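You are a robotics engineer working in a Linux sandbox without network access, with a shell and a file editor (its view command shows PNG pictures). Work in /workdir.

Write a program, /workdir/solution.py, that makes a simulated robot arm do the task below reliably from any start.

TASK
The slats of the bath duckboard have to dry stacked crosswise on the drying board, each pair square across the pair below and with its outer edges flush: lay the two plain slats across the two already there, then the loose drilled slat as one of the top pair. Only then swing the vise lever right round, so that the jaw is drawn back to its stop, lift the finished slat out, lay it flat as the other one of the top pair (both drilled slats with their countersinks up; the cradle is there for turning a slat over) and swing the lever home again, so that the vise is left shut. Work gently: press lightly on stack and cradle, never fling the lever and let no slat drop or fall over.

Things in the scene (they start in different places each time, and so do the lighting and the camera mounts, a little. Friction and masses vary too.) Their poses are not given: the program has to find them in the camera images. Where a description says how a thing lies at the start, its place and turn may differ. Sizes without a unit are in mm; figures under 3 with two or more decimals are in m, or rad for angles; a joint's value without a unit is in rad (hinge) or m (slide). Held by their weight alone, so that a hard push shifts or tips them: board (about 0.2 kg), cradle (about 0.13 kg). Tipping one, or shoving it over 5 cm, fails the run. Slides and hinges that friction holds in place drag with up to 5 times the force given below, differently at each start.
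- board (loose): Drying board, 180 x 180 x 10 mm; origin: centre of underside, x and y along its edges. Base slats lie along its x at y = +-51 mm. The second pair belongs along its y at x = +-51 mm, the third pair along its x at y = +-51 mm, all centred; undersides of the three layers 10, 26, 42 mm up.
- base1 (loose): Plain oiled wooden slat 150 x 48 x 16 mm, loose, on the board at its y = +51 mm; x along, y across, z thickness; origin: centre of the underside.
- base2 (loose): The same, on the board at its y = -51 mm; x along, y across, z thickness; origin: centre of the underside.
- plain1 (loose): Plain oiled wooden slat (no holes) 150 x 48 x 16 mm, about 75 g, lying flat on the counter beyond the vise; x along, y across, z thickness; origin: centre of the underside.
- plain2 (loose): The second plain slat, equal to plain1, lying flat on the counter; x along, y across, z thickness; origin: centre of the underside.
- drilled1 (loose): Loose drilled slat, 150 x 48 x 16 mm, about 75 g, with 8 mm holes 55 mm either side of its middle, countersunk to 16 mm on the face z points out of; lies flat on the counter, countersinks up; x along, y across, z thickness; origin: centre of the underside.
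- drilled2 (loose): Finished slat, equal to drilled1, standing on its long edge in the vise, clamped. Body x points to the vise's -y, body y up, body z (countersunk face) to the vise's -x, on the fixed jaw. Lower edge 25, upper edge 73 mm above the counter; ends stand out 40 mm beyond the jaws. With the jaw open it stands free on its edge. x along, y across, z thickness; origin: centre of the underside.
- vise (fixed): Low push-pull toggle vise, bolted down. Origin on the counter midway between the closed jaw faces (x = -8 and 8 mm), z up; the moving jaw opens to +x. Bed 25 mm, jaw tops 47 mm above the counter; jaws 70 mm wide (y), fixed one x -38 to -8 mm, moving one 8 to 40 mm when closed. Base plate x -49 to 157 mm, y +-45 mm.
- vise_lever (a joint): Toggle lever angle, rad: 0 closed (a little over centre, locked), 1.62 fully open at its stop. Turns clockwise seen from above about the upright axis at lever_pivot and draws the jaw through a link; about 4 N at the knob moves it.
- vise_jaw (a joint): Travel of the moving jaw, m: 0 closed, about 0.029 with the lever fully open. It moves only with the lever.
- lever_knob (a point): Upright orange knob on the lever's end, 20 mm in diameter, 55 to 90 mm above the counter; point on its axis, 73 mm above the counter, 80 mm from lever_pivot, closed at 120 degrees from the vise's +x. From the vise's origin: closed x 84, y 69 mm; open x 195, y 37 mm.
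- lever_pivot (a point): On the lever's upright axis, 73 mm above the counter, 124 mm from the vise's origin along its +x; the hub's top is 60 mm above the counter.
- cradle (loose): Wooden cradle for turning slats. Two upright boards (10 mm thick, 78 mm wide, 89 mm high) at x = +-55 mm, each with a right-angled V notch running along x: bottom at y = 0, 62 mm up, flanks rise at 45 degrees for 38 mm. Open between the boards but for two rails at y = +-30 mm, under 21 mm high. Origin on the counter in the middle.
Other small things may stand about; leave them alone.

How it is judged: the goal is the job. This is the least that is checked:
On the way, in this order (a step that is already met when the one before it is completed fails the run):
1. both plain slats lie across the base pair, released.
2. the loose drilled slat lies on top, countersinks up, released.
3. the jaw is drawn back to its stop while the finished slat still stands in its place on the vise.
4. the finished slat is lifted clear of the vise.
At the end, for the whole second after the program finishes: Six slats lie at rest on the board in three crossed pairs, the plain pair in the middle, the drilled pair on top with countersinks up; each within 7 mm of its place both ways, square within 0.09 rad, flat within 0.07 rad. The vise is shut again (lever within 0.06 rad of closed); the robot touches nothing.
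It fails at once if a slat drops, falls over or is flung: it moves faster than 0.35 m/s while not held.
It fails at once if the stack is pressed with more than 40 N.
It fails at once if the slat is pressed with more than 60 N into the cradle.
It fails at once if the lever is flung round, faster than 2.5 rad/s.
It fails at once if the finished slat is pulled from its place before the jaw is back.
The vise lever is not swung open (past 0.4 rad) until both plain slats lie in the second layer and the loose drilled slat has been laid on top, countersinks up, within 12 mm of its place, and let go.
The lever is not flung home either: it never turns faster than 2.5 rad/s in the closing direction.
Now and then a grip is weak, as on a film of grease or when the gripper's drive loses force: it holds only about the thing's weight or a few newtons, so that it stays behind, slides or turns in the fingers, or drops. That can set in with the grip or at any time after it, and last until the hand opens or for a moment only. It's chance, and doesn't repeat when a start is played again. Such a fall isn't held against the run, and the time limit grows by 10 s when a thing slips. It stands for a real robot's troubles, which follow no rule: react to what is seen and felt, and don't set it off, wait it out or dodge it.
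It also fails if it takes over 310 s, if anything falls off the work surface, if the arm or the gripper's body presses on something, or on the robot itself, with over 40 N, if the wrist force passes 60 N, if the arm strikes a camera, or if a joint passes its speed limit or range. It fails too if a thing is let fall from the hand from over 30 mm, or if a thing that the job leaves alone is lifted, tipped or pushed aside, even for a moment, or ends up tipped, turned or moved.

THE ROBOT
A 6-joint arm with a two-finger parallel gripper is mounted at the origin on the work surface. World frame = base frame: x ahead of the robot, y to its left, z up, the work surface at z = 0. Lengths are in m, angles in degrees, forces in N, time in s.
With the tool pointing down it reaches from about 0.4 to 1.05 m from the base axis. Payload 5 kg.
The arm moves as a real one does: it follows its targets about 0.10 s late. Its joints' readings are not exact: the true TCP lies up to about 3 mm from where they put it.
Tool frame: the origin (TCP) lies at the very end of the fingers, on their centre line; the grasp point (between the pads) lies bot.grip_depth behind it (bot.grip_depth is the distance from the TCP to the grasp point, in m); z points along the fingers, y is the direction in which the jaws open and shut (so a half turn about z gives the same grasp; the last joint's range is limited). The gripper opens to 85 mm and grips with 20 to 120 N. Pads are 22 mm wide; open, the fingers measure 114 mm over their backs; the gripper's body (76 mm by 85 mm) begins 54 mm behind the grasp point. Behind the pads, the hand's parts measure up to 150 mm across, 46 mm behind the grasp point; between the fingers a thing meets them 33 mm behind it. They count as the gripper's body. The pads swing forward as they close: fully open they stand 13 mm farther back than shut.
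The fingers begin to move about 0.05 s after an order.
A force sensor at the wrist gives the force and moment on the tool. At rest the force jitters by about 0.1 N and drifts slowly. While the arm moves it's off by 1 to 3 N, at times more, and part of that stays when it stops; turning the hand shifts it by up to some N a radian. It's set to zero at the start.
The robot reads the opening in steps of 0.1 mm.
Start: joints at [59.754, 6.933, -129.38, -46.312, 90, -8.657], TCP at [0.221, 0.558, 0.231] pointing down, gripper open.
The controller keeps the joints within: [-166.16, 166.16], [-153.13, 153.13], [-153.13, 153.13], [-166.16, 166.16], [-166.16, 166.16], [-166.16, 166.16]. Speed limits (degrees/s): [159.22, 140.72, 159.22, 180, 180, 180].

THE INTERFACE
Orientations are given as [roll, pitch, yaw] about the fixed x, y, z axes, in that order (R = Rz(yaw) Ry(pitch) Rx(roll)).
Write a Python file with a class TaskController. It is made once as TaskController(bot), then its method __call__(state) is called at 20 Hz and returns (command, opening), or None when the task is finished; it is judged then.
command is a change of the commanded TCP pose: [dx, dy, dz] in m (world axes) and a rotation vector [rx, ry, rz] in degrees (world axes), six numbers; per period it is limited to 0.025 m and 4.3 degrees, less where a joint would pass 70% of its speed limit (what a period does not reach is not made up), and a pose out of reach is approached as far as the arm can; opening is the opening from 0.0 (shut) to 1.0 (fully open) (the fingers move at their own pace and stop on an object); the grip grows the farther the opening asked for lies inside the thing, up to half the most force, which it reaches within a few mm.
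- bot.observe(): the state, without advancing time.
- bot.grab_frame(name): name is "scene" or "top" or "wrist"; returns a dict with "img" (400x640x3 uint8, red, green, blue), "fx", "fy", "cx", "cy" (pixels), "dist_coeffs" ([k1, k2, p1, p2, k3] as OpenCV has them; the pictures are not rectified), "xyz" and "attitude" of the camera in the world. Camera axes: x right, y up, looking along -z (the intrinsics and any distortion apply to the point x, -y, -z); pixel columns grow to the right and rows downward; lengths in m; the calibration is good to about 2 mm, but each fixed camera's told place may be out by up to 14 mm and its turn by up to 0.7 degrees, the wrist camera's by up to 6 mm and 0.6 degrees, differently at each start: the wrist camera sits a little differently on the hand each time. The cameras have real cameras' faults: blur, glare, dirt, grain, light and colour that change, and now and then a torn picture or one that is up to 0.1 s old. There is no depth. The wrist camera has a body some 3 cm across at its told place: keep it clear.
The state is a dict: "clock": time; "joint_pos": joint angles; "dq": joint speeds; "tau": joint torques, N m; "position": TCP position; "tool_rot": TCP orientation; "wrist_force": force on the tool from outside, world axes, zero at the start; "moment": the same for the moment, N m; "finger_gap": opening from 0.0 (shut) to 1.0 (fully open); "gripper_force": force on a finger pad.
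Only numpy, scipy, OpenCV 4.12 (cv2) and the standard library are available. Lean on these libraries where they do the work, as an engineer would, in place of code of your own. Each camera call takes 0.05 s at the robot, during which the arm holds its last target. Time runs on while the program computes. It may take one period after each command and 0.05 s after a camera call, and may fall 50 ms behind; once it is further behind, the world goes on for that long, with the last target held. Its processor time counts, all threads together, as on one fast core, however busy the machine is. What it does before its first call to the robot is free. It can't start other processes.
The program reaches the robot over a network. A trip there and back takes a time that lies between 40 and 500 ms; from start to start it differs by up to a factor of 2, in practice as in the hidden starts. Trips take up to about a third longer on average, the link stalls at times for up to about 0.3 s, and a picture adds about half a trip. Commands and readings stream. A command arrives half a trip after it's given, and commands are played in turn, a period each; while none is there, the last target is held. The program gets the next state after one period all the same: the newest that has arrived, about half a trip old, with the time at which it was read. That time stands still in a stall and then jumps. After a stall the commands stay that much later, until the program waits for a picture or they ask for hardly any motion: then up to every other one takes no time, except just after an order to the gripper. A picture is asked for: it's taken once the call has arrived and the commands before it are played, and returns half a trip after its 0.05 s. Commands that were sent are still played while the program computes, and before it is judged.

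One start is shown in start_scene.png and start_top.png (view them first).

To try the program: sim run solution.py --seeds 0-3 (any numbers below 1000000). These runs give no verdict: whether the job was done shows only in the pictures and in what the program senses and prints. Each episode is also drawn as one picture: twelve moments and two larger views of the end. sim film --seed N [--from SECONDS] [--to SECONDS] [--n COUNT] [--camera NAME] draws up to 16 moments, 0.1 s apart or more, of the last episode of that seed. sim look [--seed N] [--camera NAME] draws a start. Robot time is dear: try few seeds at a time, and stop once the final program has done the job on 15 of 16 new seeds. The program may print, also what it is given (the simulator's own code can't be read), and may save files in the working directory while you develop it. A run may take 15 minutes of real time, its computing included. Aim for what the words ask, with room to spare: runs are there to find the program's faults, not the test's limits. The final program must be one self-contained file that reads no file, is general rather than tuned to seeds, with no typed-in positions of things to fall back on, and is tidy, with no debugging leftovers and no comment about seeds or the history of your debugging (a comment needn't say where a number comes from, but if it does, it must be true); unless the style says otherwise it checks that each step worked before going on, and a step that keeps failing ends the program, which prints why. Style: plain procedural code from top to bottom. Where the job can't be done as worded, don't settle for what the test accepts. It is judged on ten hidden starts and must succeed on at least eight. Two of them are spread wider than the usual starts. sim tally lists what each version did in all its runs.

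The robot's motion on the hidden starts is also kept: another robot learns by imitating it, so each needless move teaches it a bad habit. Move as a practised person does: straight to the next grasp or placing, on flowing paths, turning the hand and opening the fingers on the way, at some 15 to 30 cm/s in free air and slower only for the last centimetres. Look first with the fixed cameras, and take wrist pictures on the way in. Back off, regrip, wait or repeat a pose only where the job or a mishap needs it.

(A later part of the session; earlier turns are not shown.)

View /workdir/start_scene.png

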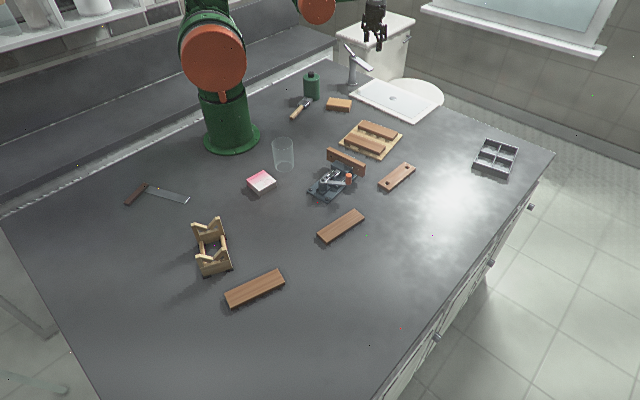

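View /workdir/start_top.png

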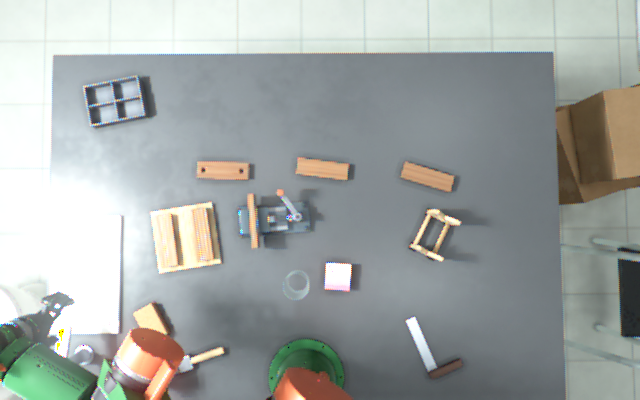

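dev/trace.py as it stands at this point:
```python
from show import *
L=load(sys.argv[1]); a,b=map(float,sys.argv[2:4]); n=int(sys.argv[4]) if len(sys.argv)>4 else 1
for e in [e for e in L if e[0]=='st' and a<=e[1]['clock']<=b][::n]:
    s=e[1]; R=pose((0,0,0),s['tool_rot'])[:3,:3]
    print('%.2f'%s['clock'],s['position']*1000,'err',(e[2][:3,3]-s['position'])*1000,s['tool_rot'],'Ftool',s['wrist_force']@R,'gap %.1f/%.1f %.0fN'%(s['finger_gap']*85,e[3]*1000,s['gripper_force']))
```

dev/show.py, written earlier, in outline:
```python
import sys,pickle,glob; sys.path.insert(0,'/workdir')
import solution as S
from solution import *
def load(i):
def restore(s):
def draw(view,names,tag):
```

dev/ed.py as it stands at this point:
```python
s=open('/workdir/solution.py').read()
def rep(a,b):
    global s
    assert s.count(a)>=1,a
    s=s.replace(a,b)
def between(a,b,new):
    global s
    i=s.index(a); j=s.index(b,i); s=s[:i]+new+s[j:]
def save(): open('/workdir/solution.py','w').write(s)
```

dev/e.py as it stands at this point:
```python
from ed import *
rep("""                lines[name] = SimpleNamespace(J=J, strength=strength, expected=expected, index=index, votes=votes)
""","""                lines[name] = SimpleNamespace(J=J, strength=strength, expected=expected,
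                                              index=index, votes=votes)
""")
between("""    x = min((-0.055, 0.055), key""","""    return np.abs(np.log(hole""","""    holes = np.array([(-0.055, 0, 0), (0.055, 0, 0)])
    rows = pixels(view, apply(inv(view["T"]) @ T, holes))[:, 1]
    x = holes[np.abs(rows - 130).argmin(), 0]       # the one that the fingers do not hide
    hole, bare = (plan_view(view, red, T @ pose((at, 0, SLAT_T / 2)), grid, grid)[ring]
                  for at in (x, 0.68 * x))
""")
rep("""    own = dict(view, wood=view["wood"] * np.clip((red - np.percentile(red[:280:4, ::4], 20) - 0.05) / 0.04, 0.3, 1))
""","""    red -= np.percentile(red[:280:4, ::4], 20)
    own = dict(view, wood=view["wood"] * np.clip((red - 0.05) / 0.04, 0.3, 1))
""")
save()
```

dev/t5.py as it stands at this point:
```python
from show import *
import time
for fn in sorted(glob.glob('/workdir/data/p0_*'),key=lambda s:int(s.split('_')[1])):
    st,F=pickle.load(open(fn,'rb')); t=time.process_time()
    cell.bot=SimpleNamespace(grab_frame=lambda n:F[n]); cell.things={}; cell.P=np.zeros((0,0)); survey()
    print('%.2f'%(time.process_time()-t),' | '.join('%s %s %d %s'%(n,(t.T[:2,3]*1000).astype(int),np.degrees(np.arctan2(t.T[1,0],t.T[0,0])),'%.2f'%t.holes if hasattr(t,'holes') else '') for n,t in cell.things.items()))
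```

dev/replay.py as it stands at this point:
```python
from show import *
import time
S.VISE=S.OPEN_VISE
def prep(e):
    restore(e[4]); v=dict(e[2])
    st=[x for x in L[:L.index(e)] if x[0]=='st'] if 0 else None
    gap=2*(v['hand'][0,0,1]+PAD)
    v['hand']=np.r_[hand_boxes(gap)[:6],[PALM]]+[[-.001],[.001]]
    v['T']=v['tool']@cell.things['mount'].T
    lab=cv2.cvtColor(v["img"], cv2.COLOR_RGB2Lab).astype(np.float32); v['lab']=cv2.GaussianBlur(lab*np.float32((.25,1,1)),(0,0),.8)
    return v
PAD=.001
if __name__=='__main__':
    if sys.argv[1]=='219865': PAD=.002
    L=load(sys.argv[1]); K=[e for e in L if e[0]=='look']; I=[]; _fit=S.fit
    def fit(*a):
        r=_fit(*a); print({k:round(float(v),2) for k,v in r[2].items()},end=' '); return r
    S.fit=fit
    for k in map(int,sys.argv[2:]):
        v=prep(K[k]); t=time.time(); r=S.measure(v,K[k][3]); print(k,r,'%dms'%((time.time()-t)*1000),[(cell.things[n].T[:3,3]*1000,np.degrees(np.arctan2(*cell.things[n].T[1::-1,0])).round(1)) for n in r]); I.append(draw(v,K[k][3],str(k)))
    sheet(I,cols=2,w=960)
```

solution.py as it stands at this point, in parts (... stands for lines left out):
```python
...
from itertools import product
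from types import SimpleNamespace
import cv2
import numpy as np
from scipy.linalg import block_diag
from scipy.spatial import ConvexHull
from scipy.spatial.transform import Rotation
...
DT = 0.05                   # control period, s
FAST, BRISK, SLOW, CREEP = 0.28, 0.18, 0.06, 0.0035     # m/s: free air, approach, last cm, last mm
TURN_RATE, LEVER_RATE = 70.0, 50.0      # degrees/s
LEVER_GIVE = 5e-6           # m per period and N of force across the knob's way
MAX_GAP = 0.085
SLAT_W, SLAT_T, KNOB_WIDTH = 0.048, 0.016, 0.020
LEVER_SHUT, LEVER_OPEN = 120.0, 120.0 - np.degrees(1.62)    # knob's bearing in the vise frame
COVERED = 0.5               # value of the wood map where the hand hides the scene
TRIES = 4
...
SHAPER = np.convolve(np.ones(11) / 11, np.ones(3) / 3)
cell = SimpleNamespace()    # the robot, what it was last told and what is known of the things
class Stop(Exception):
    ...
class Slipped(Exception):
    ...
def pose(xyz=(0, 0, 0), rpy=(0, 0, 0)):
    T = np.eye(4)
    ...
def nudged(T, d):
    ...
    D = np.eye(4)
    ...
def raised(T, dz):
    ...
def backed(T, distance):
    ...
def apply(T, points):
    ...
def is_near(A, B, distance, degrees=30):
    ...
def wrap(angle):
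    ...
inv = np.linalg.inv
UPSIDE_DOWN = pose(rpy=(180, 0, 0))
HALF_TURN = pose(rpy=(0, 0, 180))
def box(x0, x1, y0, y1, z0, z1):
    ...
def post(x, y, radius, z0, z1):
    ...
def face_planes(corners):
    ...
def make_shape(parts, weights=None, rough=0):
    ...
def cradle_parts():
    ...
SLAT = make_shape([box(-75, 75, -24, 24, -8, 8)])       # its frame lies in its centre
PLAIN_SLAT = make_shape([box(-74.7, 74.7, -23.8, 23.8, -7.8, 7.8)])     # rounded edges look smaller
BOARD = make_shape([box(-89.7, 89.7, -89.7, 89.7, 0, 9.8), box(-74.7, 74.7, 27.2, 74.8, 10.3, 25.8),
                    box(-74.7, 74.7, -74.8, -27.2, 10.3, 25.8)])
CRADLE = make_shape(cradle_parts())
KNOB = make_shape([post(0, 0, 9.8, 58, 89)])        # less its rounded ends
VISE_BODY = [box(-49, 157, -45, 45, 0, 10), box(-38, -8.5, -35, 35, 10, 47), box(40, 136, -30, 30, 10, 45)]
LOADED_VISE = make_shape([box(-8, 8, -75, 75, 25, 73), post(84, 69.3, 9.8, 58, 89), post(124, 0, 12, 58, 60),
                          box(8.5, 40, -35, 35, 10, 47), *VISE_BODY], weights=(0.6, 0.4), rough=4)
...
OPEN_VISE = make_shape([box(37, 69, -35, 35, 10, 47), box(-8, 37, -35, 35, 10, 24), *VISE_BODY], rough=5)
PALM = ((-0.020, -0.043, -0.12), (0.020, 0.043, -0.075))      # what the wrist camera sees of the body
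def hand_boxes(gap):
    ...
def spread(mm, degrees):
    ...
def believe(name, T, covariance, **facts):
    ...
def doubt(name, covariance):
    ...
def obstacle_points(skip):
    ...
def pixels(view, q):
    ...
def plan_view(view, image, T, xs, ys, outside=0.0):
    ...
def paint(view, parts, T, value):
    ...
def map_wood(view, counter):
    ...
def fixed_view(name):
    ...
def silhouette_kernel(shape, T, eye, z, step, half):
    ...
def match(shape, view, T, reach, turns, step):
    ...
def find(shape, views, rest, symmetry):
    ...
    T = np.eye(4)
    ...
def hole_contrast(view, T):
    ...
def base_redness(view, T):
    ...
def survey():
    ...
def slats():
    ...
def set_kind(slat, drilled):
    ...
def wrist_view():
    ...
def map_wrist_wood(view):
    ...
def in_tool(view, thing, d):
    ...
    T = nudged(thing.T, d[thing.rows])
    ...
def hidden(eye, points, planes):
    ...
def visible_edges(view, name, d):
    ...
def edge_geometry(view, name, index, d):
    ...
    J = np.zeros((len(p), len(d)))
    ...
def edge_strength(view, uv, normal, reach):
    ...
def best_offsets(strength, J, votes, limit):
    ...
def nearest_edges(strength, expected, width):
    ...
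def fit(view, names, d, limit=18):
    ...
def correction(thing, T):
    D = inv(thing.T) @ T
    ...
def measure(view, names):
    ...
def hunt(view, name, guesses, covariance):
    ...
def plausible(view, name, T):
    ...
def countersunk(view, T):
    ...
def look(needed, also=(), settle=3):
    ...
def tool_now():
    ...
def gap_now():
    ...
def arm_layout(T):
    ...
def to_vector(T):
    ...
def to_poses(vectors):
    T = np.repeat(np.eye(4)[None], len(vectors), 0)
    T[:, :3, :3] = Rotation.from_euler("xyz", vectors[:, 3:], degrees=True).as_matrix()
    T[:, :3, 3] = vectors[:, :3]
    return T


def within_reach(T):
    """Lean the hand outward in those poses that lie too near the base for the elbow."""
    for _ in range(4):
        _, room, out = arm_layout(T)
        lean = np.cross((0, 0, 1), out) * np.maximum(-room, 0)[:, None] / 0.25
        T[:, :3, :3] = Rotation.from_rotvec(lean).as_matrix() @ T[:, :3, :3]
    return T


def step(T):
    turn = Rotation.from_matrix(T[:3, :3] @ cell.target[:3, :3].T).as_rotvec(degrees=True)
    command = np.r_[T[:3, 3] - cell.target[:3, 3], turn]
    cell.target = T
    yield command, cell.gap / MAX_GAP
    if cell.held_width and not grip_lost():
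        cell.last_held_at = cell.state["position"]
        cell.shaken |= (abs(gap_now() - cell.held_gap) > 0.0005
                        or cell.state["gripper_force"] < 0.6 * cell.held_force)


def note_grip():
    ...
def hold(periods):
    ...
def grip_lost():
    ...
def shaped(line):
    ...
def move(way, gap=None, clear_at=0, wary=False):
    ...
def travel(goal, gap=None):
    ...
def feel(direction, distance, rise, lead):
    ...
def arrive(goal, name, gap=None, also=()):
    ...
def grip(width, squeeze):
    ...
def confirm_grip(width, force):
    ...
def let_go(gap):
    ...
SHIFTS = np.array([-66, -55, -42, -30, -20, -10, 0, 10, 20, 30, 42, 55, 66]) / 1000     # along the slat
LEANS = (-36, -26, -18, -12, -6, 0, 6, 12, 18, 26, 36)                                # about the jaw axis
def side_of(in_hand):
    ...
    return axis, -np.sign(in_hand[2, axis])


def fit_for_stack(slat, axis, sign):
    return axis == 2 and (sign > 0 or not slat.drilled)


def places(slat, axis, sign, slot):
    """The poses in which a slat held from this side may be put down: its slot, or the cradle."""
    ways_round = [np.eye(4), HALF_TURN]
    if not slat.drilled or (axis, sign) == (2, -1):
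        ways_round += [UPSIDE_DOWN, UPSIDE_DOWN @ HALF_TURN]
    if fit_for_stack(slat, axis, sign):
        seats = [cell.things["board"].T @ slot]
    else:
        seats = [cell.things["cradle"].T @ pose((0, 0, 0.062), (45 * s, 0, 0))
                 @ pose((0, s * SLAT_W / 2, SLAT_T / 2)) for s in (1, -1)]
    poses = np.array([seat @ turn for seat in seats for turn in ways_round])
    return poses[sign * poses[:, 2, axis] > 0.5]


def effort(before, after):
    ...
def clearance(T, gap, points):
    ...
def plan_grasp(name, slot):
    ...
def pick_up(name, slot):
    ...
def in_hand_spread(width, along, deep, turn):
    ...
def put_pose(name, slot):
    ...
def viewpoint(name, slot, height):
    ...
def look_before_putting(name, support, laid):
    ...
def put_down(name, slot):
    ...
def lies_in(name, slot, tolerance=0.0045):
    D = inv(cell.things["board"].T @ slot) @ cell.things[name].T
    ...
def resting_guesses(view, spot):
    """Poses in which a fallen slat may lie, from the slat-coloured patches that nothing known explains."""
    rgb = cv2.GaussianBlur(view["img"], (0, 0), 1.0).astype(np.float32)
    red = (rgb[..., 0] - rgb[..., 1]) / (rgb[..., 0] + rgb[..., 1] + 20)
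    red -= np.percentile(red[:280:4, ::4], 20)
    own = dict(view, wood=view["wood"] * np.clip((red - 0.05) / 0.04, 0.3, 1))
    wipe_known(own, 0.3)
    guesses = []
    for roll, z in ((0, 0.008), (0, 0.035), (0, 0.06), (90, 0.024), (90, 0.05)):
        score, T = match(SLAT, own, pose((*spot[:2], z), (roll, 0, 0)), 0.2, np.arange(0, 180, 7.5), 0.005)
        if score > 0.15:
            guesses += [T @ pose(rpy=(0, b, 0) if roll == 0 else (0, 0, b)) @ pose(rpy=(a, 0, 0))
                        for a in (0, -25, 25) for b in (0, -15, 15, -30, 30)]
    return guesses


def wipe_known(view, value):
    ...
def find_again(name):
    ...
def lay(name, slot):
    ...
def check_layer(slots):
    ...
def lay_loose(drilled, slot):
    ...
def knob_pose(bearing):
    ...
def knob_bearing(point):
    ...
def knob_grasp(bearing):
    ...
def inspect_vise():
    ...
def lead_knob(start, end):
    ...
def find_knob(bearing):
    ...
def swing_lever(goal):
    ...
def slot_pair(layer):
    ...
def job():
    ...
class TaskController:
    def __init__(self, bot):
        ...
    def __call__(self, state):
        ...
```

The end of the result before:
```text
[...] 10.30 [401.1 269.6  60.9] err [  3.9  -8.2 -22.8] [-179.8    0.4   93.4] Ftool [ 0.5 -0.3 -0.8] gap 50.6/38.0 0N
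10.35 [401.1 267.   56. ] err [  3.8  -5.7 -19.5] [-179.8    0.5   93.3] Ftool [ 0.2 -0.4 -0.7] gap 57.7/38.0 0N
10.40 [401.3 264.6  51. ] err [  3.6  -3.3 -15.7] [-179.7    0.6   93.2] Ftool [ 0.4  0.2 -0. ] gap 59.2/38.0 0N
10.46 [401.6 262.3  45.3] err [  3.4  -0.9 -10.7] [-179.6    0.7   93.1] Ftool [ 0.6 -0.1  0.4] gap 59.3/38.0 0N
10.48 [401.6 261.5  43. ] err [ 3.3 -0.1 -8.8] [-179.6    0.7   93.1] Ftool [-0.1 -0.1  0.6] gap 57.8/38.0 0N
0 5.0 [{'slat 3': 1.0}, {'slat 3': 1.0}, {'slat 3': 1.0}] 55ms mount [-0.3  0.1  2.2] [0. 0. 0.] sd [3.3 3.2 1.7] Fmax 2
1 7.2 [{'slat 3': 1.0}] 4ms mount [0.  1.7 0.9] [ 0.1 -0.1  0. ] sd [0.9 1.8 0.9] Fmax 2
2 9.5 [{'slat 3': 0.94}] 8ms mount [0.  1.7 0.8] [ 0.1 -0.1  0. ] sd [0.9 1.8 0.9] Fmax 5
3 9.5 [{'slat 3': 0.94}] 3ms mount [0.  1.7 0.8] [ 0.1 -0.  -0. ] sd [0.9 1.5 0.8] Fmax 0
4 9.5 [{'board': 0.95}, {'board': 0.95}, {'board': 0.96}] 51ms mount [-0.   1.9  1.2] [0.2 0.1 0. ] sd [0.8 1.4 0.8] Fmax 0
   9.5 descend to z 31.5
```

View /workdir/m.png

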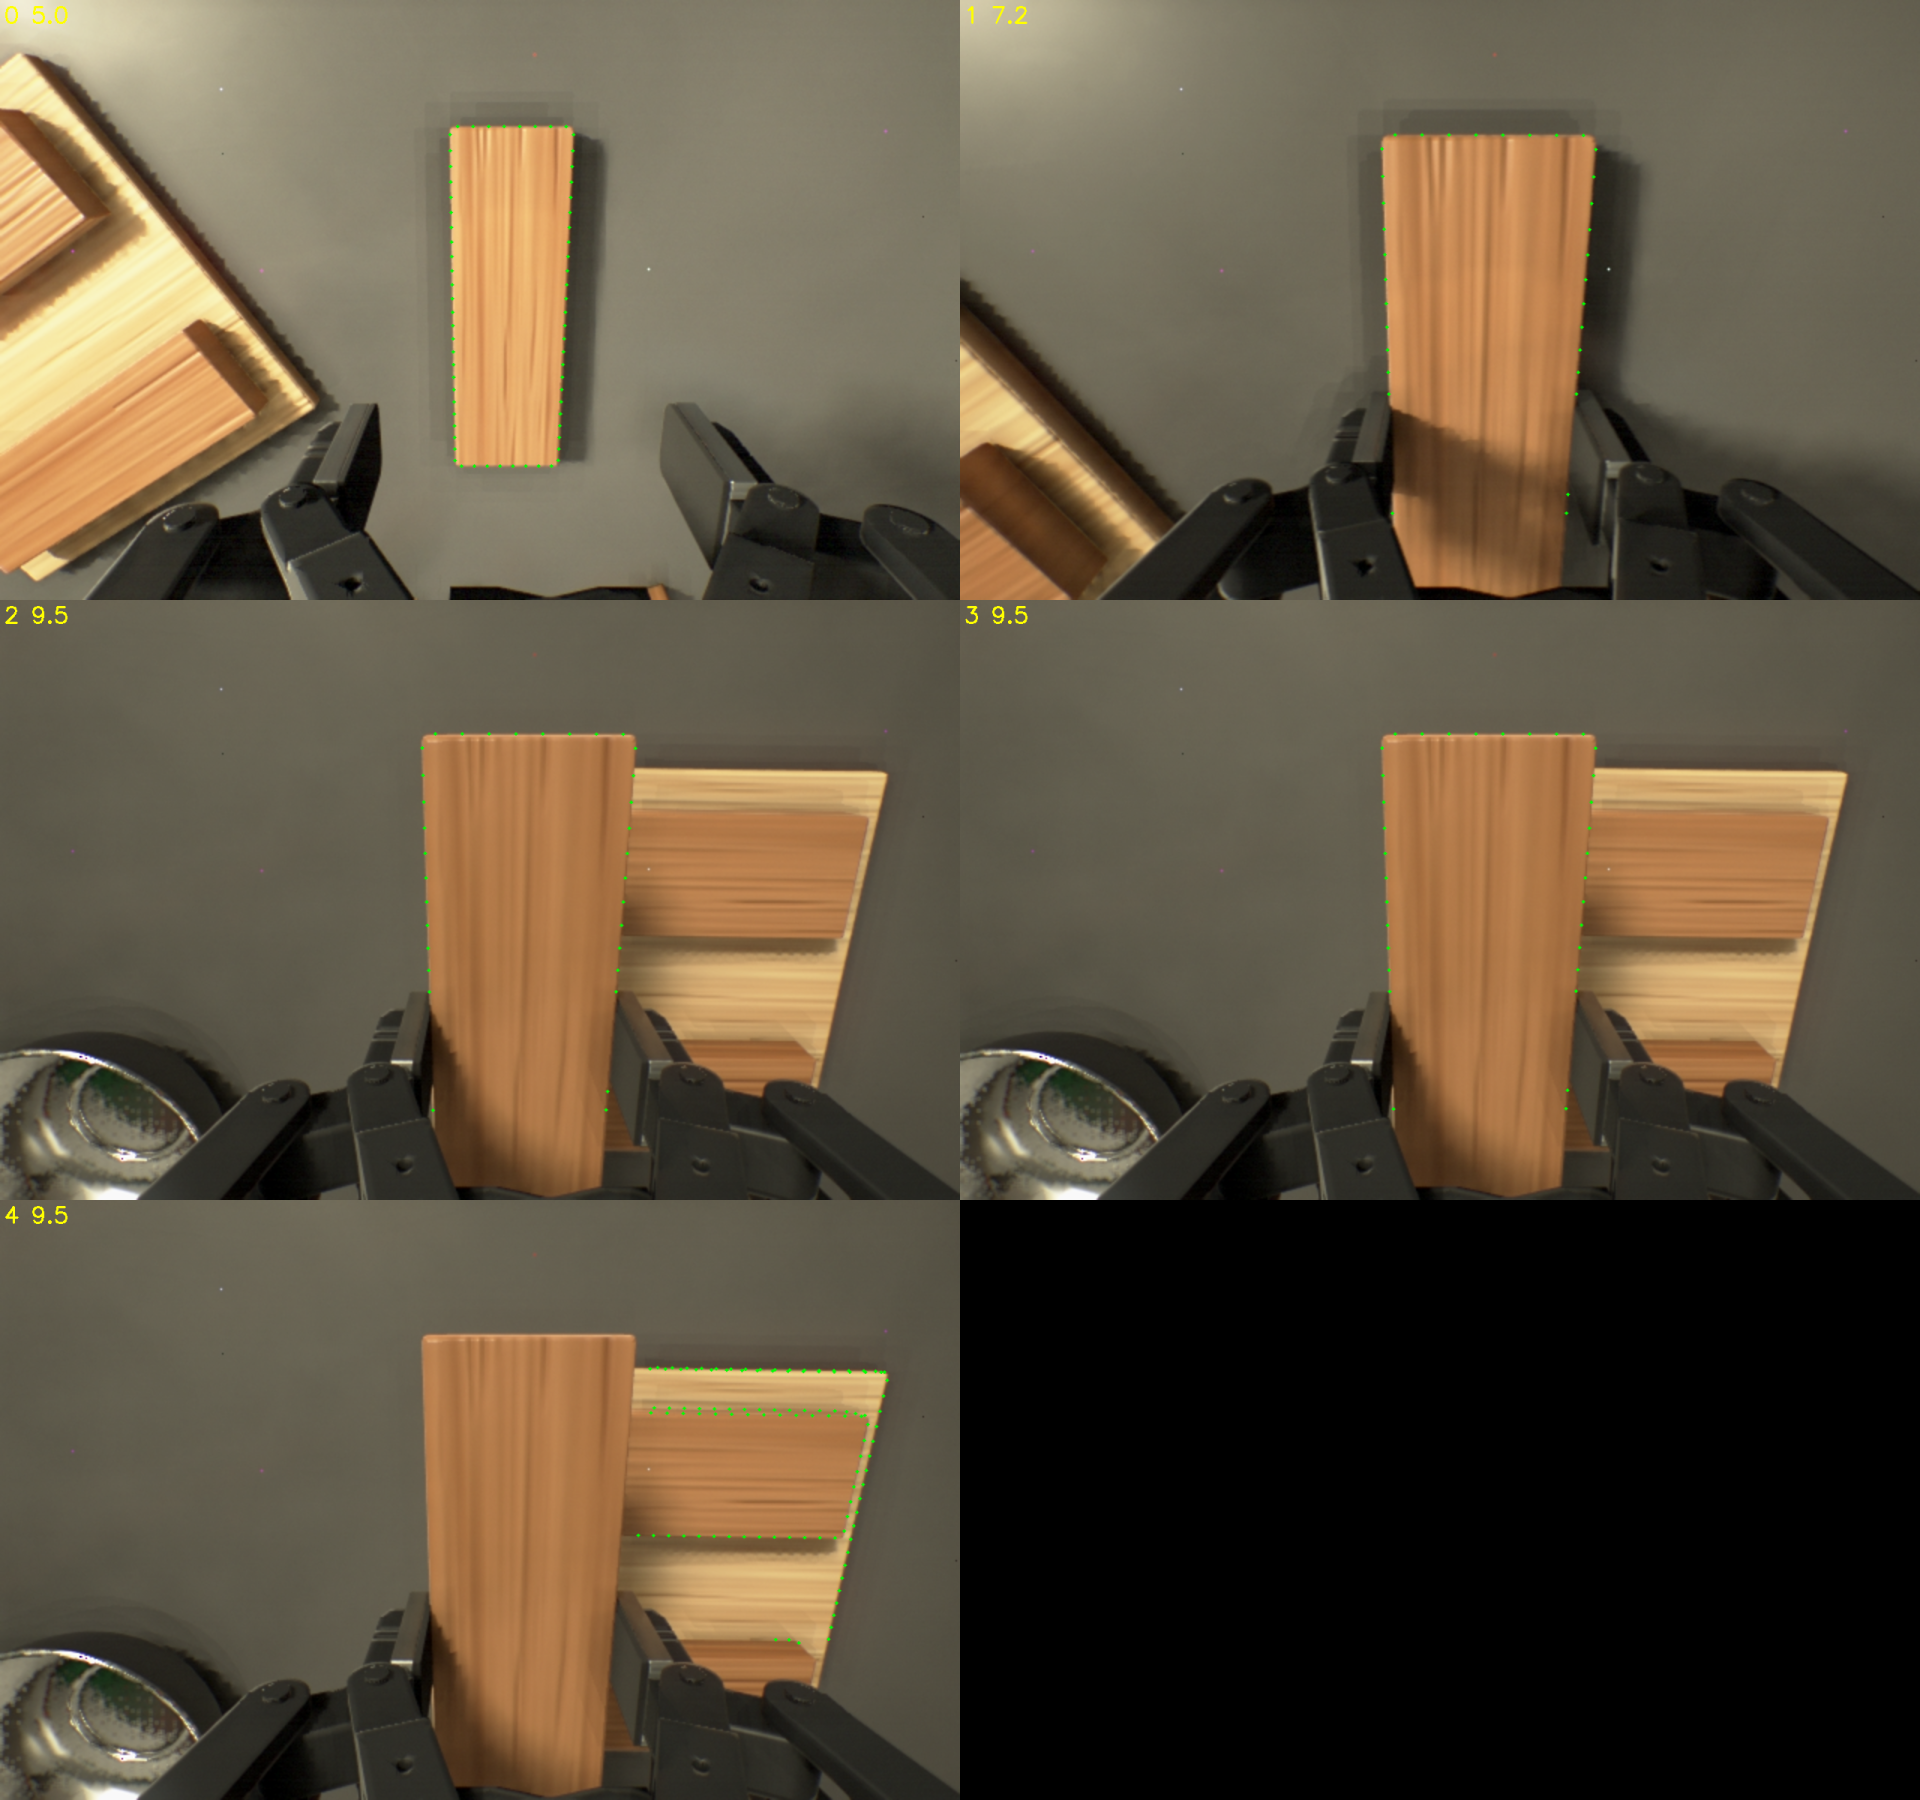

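```bash
cd /workdir/dev; python3 trace.py 221839_17334 77.0 78.7 2; python3 show.py 221839_17334 | tail -12; python3 show.py 221838_17332 | sed -n '30,52p' | cut -c1-150
```

```text
77.01 [410.   85.  119.9] err [-9.3 -7.1 -9.5] [-144.5   11.8   -2.8] Ftool [ 0.5  1.6 -0.4] gap 65.2/65.2 0N
77.11 [404.3  80.3 114.6] err [-3.7 -2.4 -4.2] [-141.3   13.6   -4.3] Ftool [-0.7  1.7 -0.2] gap 65.2/65.2 0N
77.21 [400.5  77.9 110.9] err [ 0.1 -0.  -0.5] [-139.3   14.7   -5.2] Ftool [-0.3  1.5 -0.3] gap 65.2/65.2 0N
77.58 [400.5  78.8 110.8] err [ 0.3 -0.7 -0.9] [-138.6   14.9   -5.2] Ftool [-0.2  1.5 -0.2] gap 65.2/65.2 0N
77.68 [400.5  78.8 110.9] err [ 1.   0.3 -2.8] [-138.6   14.9   -5.2] Ftool [-0.2  1.4 -0.2] gap 65.2/65.2 0N
77.78 [400.6  78.8 110.9] err [ 2.2  2.1 -6. ] [-138.6   14.9   -5.2] Ftool [-0.2  1.6  0.1] gap 65.2/65.2 0N
77.88 [402.6  78.2 111.5] err [  2.1   5.4 -11.3] [-138.7   14.5   -5.2] Ftool [-0.6  1.5  0. ] gap 65.2/65.2 0N
77.98 [404.6  78.5 110.4] err [  2.6   8.4 -16.4] [-138.8   14.2   -5.2] Ftool [-0.2  0.7  0.2] gap 65.2/65.2 0N
78.08 [405.5  80.6 106.5] err [  4.9  10.5 -20.1] [-139.    14.    -5.1] Ftool [-0.1  1.3  0.4] gap 65.2/65.2 0N
78.18 [407.   83.7 101.2] err [  7.1  12.5 -23.7] [-139.3   13.7   -5. ] Ftool [-0.5  1.3 -0.1] gap 65.2/65.2 0N
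78.28 [409.9  87.3  95.1] err [  8.   14.  -26.9] [-139.8   13.3   -4.9] Ftool [-0.2  0.3 -0.1] gap 65.2/65.2 0N
78.38 [415.5  90.9  88.8] err [  6.1  15.5 -29.3] [-140.7   12.    -4.9] Ftool [-0.6  1.8  1. ] gap 65.2/65.2 0N
78.47 [426.6  93.   84.6] err [ -1.6  18.1 -33.3] [-141.9    9.1   -4.8] Ftool [-0.   0.7  0.2] gap 65.2/65.2 0N
78.58 [443.8  95.8  74.9] err [-15.7  19.5 -30.9] [-143.4    4.7   -4.4] Ftool [ 0.7 -0.2 -0.6] gap 65.2/65.2 0N
23 59.9 [{'finished slat': 0.97}] 3ms mount [ 2.6 -2.3 -3.9] [ 0.1 -0.2 -0.2] sd [0.3 0.5 0.3] Fmax 2
24 64.3 [{'finished slat': 0.95}] 12ms mount [ 2.6 -2.3 -3.9] [ 0.1 -0.2 -0.2] sd [0.3 0.5 0.3] Fmax 12
25 64.3 [{'cradle': 0.89}, {'cradle': 0.89}, {'cradle': 0.89}] 71ms mount [ 2.7 -2.3 -3.8] [ 0.1 -0.2 -0.2] sd [0.3 0.5 0.3] Fmax 0
26 64.3 [{'finished slat': 0.97}] 8ms mount [ 2.7 -2.3 -3.8] [ 0.1 -0.2 -0.2] sd [0.3 0.5 0.3] Fmax 0
   64.3 finished slat off [-162.3 -562.4  -27. ] rot [ -2.4   1.3 136. ]
27 66.8 [{'finished slat': 0.73}] 3ms mount [ 2.7 -2.4 -3.8] [ 0.1 -0.2 -0.2] sd [0.3 0.5 0.3] Fmax 3
28 68.8 [{'finished slat': 0.53}] 7ms mount [ 2.7 -2.4 -3.8] [ 0.1 -0.2 -0.2] sd [0.3 0.5 0.3] Fmax 2
29 70.1 [{'finished slat': 0.6}] 7ms mount [ 2.8 -2.4 -3.8] [ 0.1 -0.2 -0.2] sd [0.3 0.5 0.3] Fmax 16
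30 75.0 [{'finished slat': 0.92}] 7ms mount [ 2.8 -2.4 -3.8] [ 0.1 -0.2 -0.2] sd [0.3 0.5 0.3] Fmax 24
31 75.0 [{'finished slat': 0.94}] 3ms mount [ 2.8 -2.4 -3.8] [ 0.1 -0.2 -0.2] sd [0.3 0.5 0.3] Fmax 0
   75.0 finished slat off [ -74.6 -152.9   -9.7] rot [-29.2  16.  169.1]
32 77.5 [{'finished slat': 0.77}] 7ms mount [ 2.7 -2.5 -3.8] [ 0.1 -0.3 -0.2] sd [0.3 0.5 0.3] Fmax 2
   48.9 slat 1 off [-0.9 -1.   0.5] rot [0.1 0.2 0.1]
20 51.7 [{'vise': 0.9}, {'vise': 0.9}, {'vise': 0.89}] 50ms mount [-0.4 -1.3  4. ] [0.4 0.1 0.2] sd [0.3 0.6 0.4] Fmax 14
   57.2 feel True reached 1.0 mm
21 57.9 [{'knob': 0.73}] 8ms mount [-0.3 -1.3  4. ] [0.4 0.1 0.2] sd [0.3 0.6 0.3] Fmax 32
22 60.3 [{'finished slat': 0.88}] 8ms mount [-0.3 -1.3  4.1] [0.4 0.1 0.2] sd [0.3 0.6 0.3] Fmax 29
23 62.2 [{'finished slat': 0.87}] 7ms mount [-0.3 -1.3  4.1] [0.4 0.1 0.2] sd [0.3 0.5 0.3] Fmax 3
24 64.9 [{'finished slat': 1.0}] 3ms mount [-0.3 -1.3  4.1] [0.4 0.1 0.2] sd [0.3 0.5 0.3] Fmax 19
25 64.9 [{'cradle': 0.94}] 7ms mount [-0.2 -1.4  4.2] [0.4 0.1 0.2] sd [0.3 0.5 0.3] Fmax 0
   64.9 descend to z 93.1
26 67.5 [{'finished slat': 0.71}] 7ms mount [-0.2 -1.4  4.2] [0.4 0.1 0.2] sd [0.3 0.5 0.3] Fmax 4
27 67.5 [{'cradle': 0.68}] 8ms mount [-0.2 -1.4  4.3] [0.4 0.  0.2] sd [0.3 0.5 0.3] Fmax 0
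28 67.5 [{'finished slat': 0.71}] 7ms mount [-0.2 -1.4  4.3] [0.4 0.  0.2] sd [0.3 0.5 0.3] Fmax 0
   67.5 finished slat off [ 25.7 501.8  20.2] rot [ -0.7   1.3 -29.5]
29 69.7 [{'finished slat': 0.65}] 3ms mount [-0.2 -1.5  4.3] [0.4 0.  0.2] sd [0.3 0.5 0.3] Fmax 5
30 71.7 [{'finished slat': 0.55}] 3ms mount [-0.2 -1.5  4.3] [0.4 0.  0.2] sd [0.3 0.5 0.3] Fmax 5
31 73.2 [{'finished slat': 0.65}] 3ms mount [-0.2 -1.5  4.3] [0.4 0.  0.2] sd [0.3 0.5 0.3] Fmax 21
32 75.8 [{'finished slat': 0.77}] 12ms mount [-0.2 -1.5  4.2] [0.4 0.  0.2] sd [0.3 0.5 0.3] Fmax 29
33 75.8 [{'cradle': 0.57}] 7ms mount [-0.2 -1.5  4.3] [0.4 0.  0.2] sd [0.3 0.5 0.3] Fmax 0
34 75.8 [{'finished slat': 0.77}] 7ms mount [-0.2 -1.5  4.3] [0.4 0.  0.2] sd [0.3 0.5 0.3] Fmax 0
   75.8 finished slat off [ 26.5 506.6  -1.7] rot [ 16.1   2.8 -29.3]
35 77.9 [{'finished slat': 0.42}] 4ms mount [-0.2 -1.5  4.3] [0.4 0.  0.2] sd [0.3 0.5 0.3] Fmax 4
36 78.5 [{'finished slat': 0.42}] 3ms mount [-0.2 -1.5  4.3] [0.4 0.  0.2] sd [0.3 0.5 0.3] Fmax 4
37 80.0 [{'finished slat': 0.71}] 15ms mount [-0.2 -1.5  4.3] [0.4 0.  0.2] sd [0.3 0.5 0.3] Fmax 5
```

```bash
cd /workdir/dev; cat > t21.py <<'E'
from show import *
L=load('221839_17334')
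for e in [e for e in L if e[0]=='st' and e[1]['clock']>75][::3]:
    s=e[1]; print('%.2f'%s['clock'],np.round(s['joint_pos'],1),(e[2][:3,3]*1000).round(),np.round(arm_layout(e[2])[1],4))
print()
for f in sorted(glob.glob('/workdir/data/r_22*')):
    L=load(f.split('r_')[1][:-4]); q=np.array([e[1]['joint_pos'] for e in L if e[0]=='st']); print(f[-17:],q.min(0).round(),q.max(0).round())
E
python3 t21.py; python3 show.py 221838_17332 26 28 29 30 32 35 >/dev/null
```

View /workdir/m.png

```text
75.91 [   6.2    1.9 -144.1  -56.1   90.   -10.2] [489. 143. 189.] 0.0553
76.06 [   6.2    1.9 -144.1  -56.1   90.   -10.2] [483. 139. 184.] 0.0422
76.21 [   6.     1.9 -144.4  -56.9   90.5  -10.2] [471. 130. 173.] 0.0272
76.36 [   4.3    2.1 -146.4  -59.4   93.1  -10.3] [453. 117. 157.] 0.0124
76.51 [   1.2    2.  -148.7  -59.9   97.7  -10.7] [432. 101. 138.] 0.0037
76.64 [  -3.4    1.4 -150.5  -57.7  104.   -11.8] [416.  89. 124.] 0.0055
76.81 [ -11.     0.5 -152.   -50.5  113.1  -14.4] [405.  81. 115.] 0.0078
76.96 [ -16.8    0.3 -151.9  -42.7  119.4  -17. ] [401.  78. 111.] 0.0086
77.11 [ -20.6    0.9 -151.5  -37.5  123.3  -19. ] [401.  78. 110.] 0.0086
77.25 [ -22.2    1.4 -151.4  -35.4  124.9  -20. ] [401.  78. 110.] 0.0084
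77.68 [ -22.1    1.4 -151.2  -35.1  125.2  -20.2] [402.  79. 108.] 0.0073
77.83 [ -22.1    1.4 -151.2  -35.3  125.2  -20.2] [404.  82. 103.] 0.0052
77.98 [ -21.9    2.1 -151.2  -36.7  125.2  -20. ] [407.  87.  94.] 0.0027
78.13 [ -21.3    4.2 -151.6  -39.8  125.2  -19.5] [412.  94.  82.] -0.0046
78.28 [ -20.2    7.4 -152.   -44.8  125.2  -18.3] [418. 101.  68.] -0.0334
78.42 [ -18.8   12.3 -152.8  -54.2  124.9  -16.8] [423. 109.  55.] -0.0404
78.58 [ -17.1   22.6 -153.1  -72.   124.6  -15.3] [428. 115.  44.] -0.0147

r_220195_8457.pkl [ -66.    7. -147.  -88.   47. -130.] [  60.   49. -111.  -33.  133.   39.]
r_220195_8458.pkl [ -64.    1. -151.  -89.   47. -133.] [  60.   48. -114.  -36.  132.   42.]
r_220195_8459.pkl [ -31.    7. -151.  -93.   90. -138.] [  60.   47. -117.  -46.   91.   31.]
_220450_13808.pkl [ -66.    1. -153.  -94.   48. -138.] [  60.   47. -117.  -33.  132.   47.]
_220450_13809.pkl [ -31.    7. -146.  -85.   90. -120.] [  60.   49. -112.  -46.   90.   -9.]
_220450_13811.pkl [ -24.    7. -151.  -96.   90. -128.] [  60.   48. -113.  -46.   90.   -9.]
_220450_13814.pkl [ -27.    7. -146.  -83.   90. -143.] [  60.   48. -116.  -46.   90.   -9.]
_220882_19824.pkl [ -75.    6. -148.  -87.   45. -120.] [  60.   49. -111.  -18.  127.   37.]
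_220882_19825.pkl [ -61.    5. -152.  -98.   45. -129.] [  60.   49. -111.  -27.  129.   39.]
_220882_19826.pkl [ -69.    2. -153.  -98.   45. -115.] [  60.   48. -112.  -18.  128.   38.]
_220882_19827.pkl [ -64.    5. -153.  -92.   47. -143.] [  60.   48. -115.  -34.  133.   54.]
_221077_27241.pkl [ -25.    6. -152. -101.   90. -117.] [  60.   49. -111.  -46.   90.   -9.]
_221127_28489.pkl [ -61.   -3. -152.  -88.   50. -108.] [  60.   48. -114.  -27.  131.   46.]
_221127_28490.pkl [ -72.   -3. -152. -106.   45. -125.] [  60.   47. -117.  -15.  124.   36.]
_221127_28493.pkl [ -65.    2. -152. -100.   47. -120.] [  60.   48. -114.  -22.  133.  112.]
_221127_28495.pkl [ -63.   -5. -153.  -93.   90. -124.] [  60.   49. -110.  -32.  130.   34.]
r_221590_5712.pkl [ -64.    2. -153. -149.   47. -132.] [  60.   77. -105.  -25.  132.   42.]
r_221590_5713.pkl [ -62.   -3. -152. -102.   48. -125.] [  60.   48. -105.  -23.  133.   33.]
r_221590_5715.pkl [ -61.    2. -153.  -95.   46. -106.] [  60.   49. -108.  -22.  129.   34.]
r_221590_5716.pkl [ -62.    5. -152. -101.   45. -112.] [  60.   49. -112.  -22.  128.   31.]
_221703_13285.pkl [ -64.    7. -152. -101.   45. -112.] [  60.   49. -112.  -22.  128.   32.]
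_221703_13286.pkl [ -61.    2. -153.  -95.   45. -106.] [ 60.  49. -96.  -1. 128.  34.]
_221838_17332.pkl [ -63.   -1. -152.  -95.   71. -124.] [  60.   49. -110.  -31.  130.   74.]
_221838_17333.pkl [ -59.    3. -148.  -94.   45. -140.] [  60.   49. -113.  -18.  126.   42.]
_221838_17336.pkl [   7.    7. -148.  -92.   89.  -71.] [  60.   47. -118.  -46.   90.   -9.]
_221839_17334.pkl [ -72.   -4. -153.  -98.   89. -151.] [  60.   49. -111.  -20.  125.  104.]
```

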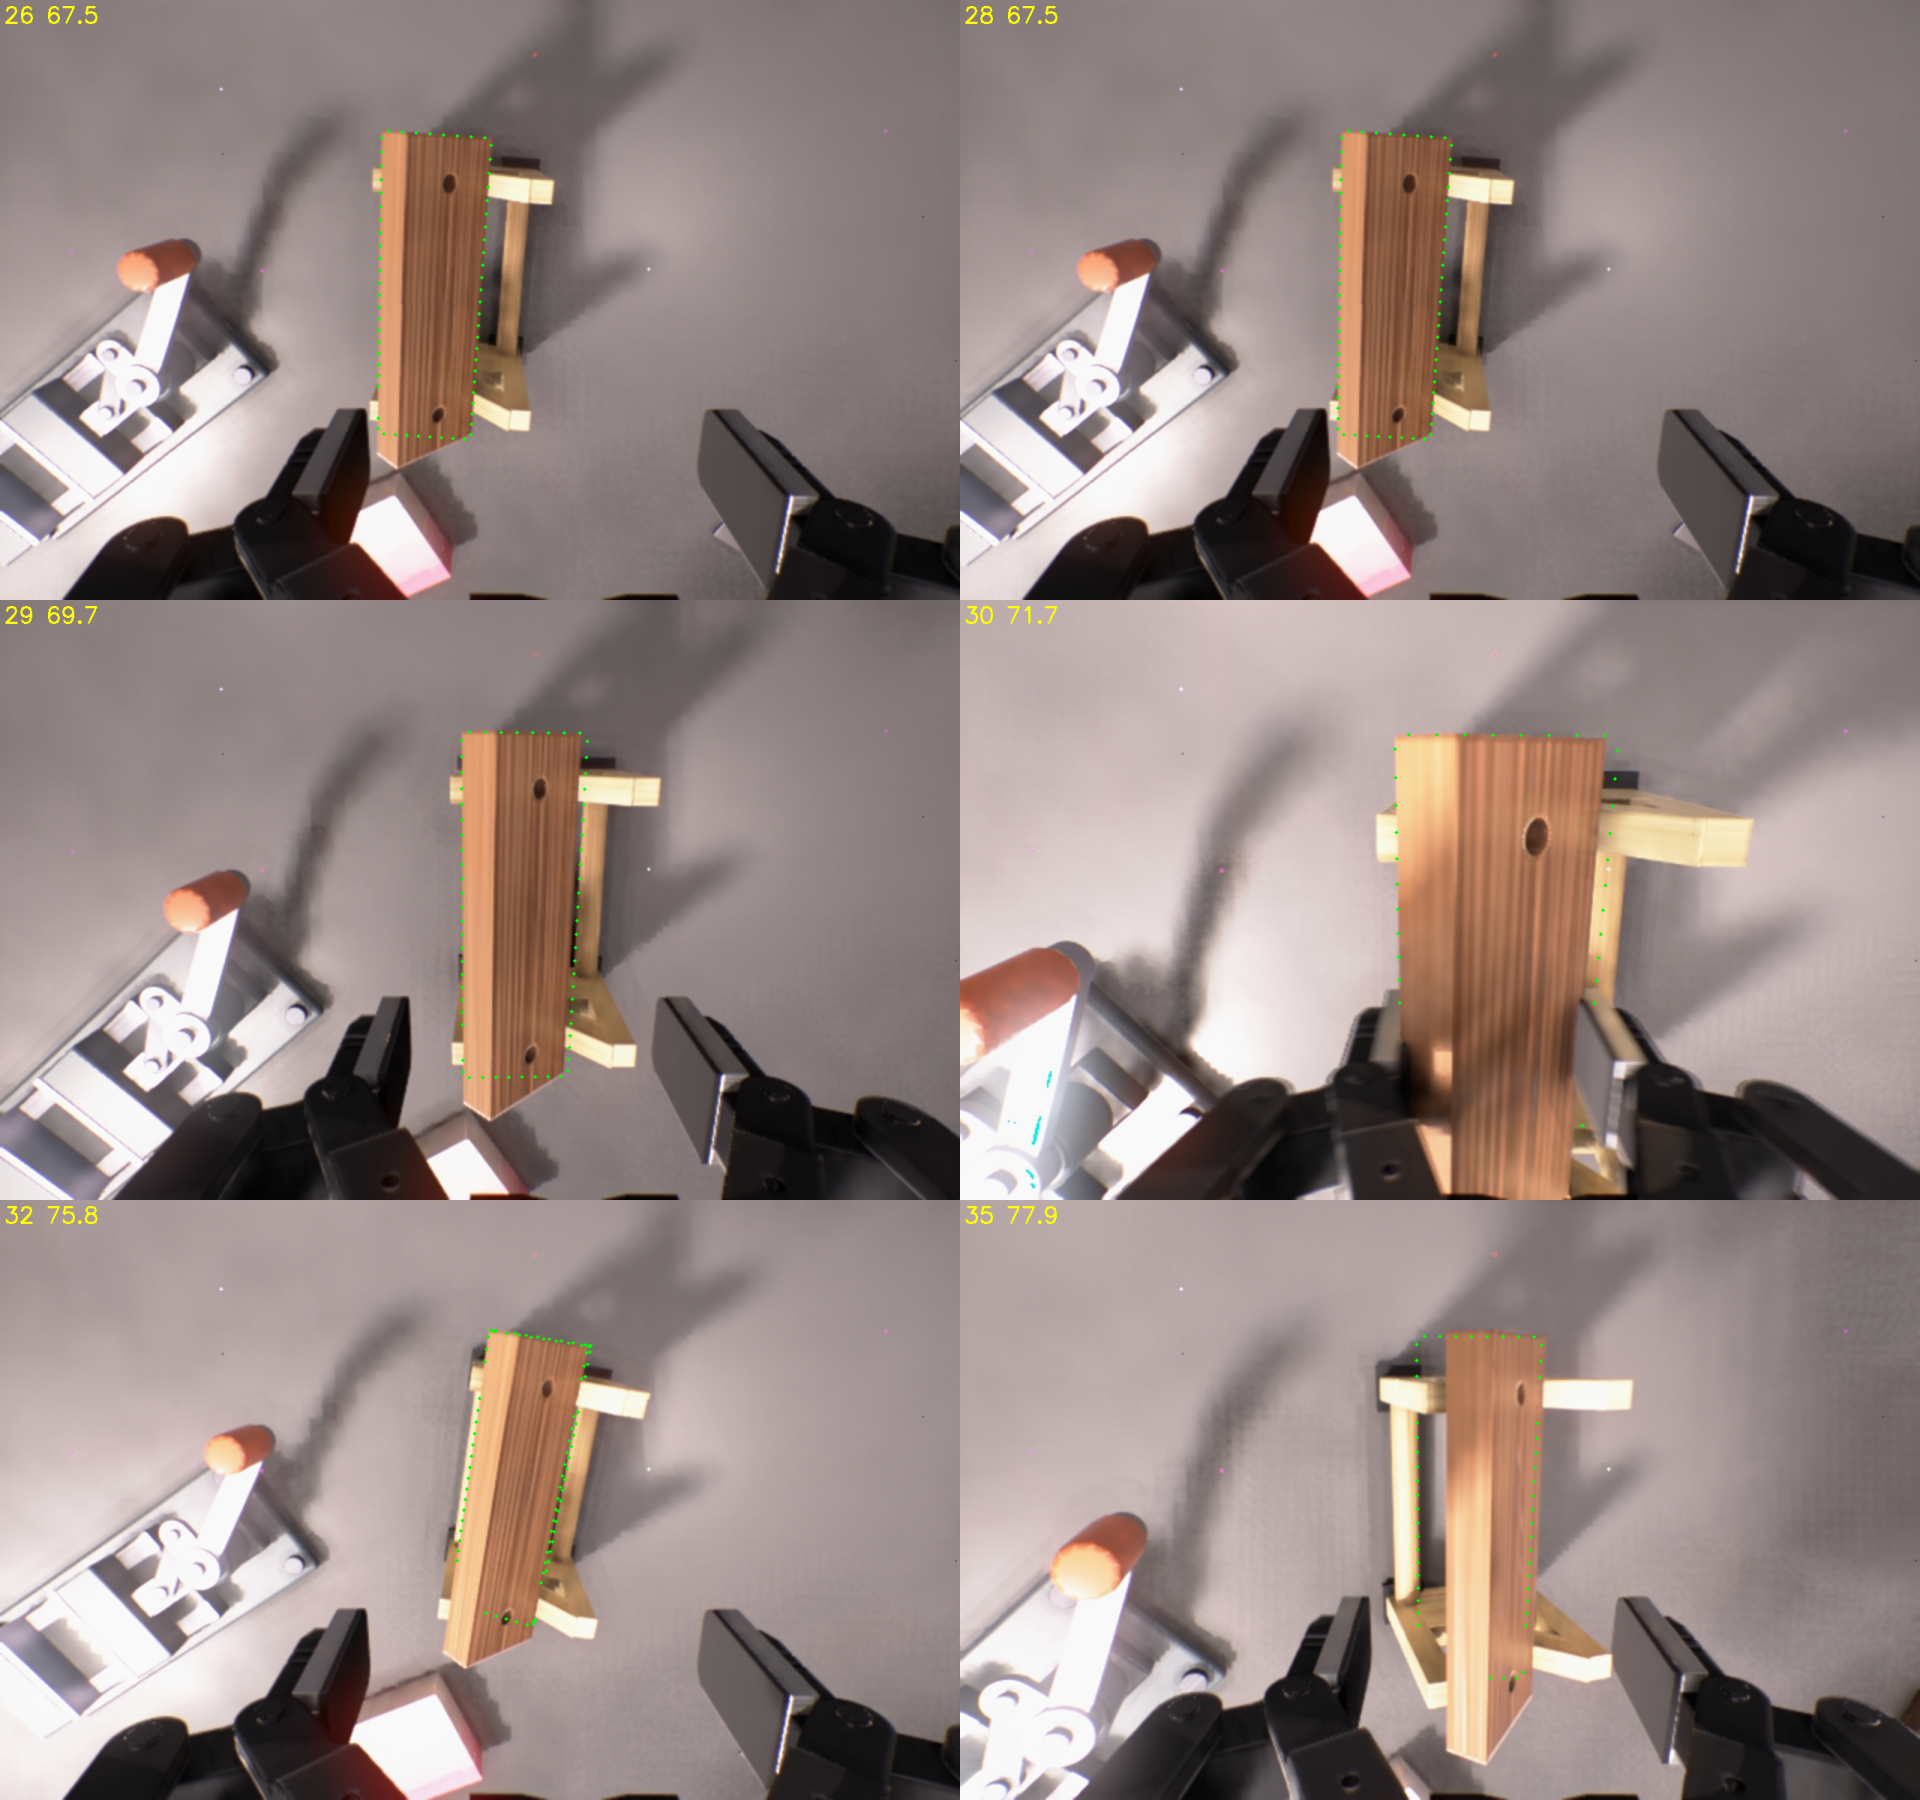

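```bash
cd /workdir/dev; cat > e.py <<'E'
from ed import *
between("def within_reach(T):","def step(T):",'''def within_reach(T):
    """Lean the hand in those poses that lie too near the base, whichever way frees the elbow."""
    for _ in range(4):
        _, room, out = arm_layout(T)
        lean = np.cross((0, 0, 1), out) * np.maximum(-room, 0)[:, None] / 0.25
        one, other = T.copy(), T.copy()
        one[:, :3, :3] = Rotation.from_rotvec(lean).as_matrix() @ T[:, :3, :3]
        other[:, :3, :3] = Rotation.from_rotvec(-lean).as_matrix() @ T[:, :3, :3]
        T = np.where((arm_layout(one)[1] >= arm_layout(other)[1])[:, None, None], one, other)
    return T


''')
rep('''def places(slat, axis, sign, slot):''','''def cradle_seats():
    """The poses of a slat that lies on one flank of the notches or on the other."""
    return [cell.things["cradle"].T @ pose((0, 0, 0.062), (45 * s, 0, 0))
            @ pose((0, s * SLAT_W / 2, SLAT_T / 2)) for s in (1, -1)]


def places(slat, axis, sign, slot):''')
between('''    if fit_for_stack(slat, axis, sign):
        seats =''','''    poses = np.array([seat''','''    seats = [cell.things["board"].T @ slot] if fit_for_stack(slat, axis, sign) else cradle_seats()
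''')
rep('''    guesses = []
    for roll, z in''','''    guesses = [seat @ pose((x, 0, 0)) for seat in cradle_seats() for x in (-0.015, 0, 0.015)]
    for roll, z in''')
rep('"""Poses in which a fallen slat may lie, from the slat-coloured patches that nothing known explains."""','"""Where a fallen slat may lie: in the cradle, or on slat-coloured patches that nothing explains."""')
save()
E
python3 e.py; cat t13.py; python3 t5.py | cut -d'|' -f1,2,6; cat > t22.py <<'E'
from replay import *
L=load('221838_17332'); K=[e for e in L if e[0]=='look']
for k in (26,32):
    v=prep(K[k]); n='finished slat'; t=cell.things[n]; spot=t.T[:3,3].copy(); t.T=pose((0,0,-1)); map_wrist_wood(v)
    print(hunt(v,n,resting_guesses(v,spot),spread(6,7)),t.T[:3,3],Rotation.from_matrix(t.T[:3,:3]).as_euler('xyz',degrees=True),t.share)
E
python3 t22.py
```

```text
from replay import *
import time
L=load('221127_28495'); K=[e for e in L if e[0]=='look']; restore(K[27][5]); cell.target=K[27][2]['tool']
_c=S.clearance
def show(n,slot):
    t=time.time()
    try: T,w,g=plan_grasp(n,slot)
    except Stop as e: return str(e)+' %.2fs'%(time.time()-t)
    G=inv(cell.things[n].T)@T
    return 'shift %d lean %d z %.0f room %.1f %.2fs'%(G[0,3]*1000,np.degrees(np.arcsin(G[0,2])),T[2,3]*1000,1000*clearance(T,g,obstacle_points(n)),time.time()-t)
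print(show('finished slat',slot_pair(3)[0]))
for fn in sorted(glob.glob('/workdir/data/p0_*'),key=lambda s:int(s.split('_')[1])):
    st,F=pickle.load(open(fn,'rb')); cell.bot=SimpleNamespace(grab_frame=lambda n:F[n]); cell.things={}; cell.P=np.zeros((0,0)); believe('mount',np.eye(4),spread(.8,.4)); survey(); cell.target=pose(st['position'],st['tool_rot'])
    print([show(n,slot_pair(3 if s.drilled else 2)[0]) for n,s in slats().items()])
1.20 board [458 369] 11  | cradle [ 425 -375] 131  | vise [476  26] -94 
1.13 board [429 305] 173  | cradle [ 375 -308] 137  | vise [462  92] -97 
1.14 board [382 384] -4  | cradle [ 452 -312] 135  | vise [552 -12] -90 
1.19 board [477 350] 171  | cradle [ 477 -407] 131  | vise [491  24] -90 
1.18 board [469 272] -4  | cradle [ 399 -260] 135  | vise [440  95] -97 
1.14 board [420 219] 4  | cradle [ 452 -359] 138  | vise [459  -2] -94 
1.19 board [435 285] 5  | cradle [ 485 -325] 146  | vise [496  70] -88 
1.17 board [397 404] 173  | cradle [ 502 -419] 158  | vise [499 151] -83 
1.14 board [446 239] 7  | cradle [ 482 -270] 160  | vise [556  42] -86 
1.17 board [462 354] 175  | cradle [ 366 -406] 139  | vise [536  17] -81 
1.17 board [537 407] 173  | cradle [ 362 -225] 131  | vise [515  -9] -90 
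1.09 board [404 355] 169  | cradle [ 439 -429] 120  | vise [435 129] -90 
1.14 board [467 395] 173  | cradle [ 480 -347] 133  | vise [455 170] -97 
1.13 board [503 381] 8  | cradle [ 434 -427] 138  | vise [525  37] -94 
1.16 board [444 289] 169  | cradle [ 459 -310] 146  | vise [466  98] -83 
1.13 board [428 218] 176  | cradle [ 432 -430] 139  | vise [581 -34] -94 
True [ 0.4 -0.2  0.1] [-45.6   1.1 142.6] 1.0
True [ 0.4 -0.2  0.1] [-45.3   0.3 142.5] 0.9366984732541623
```

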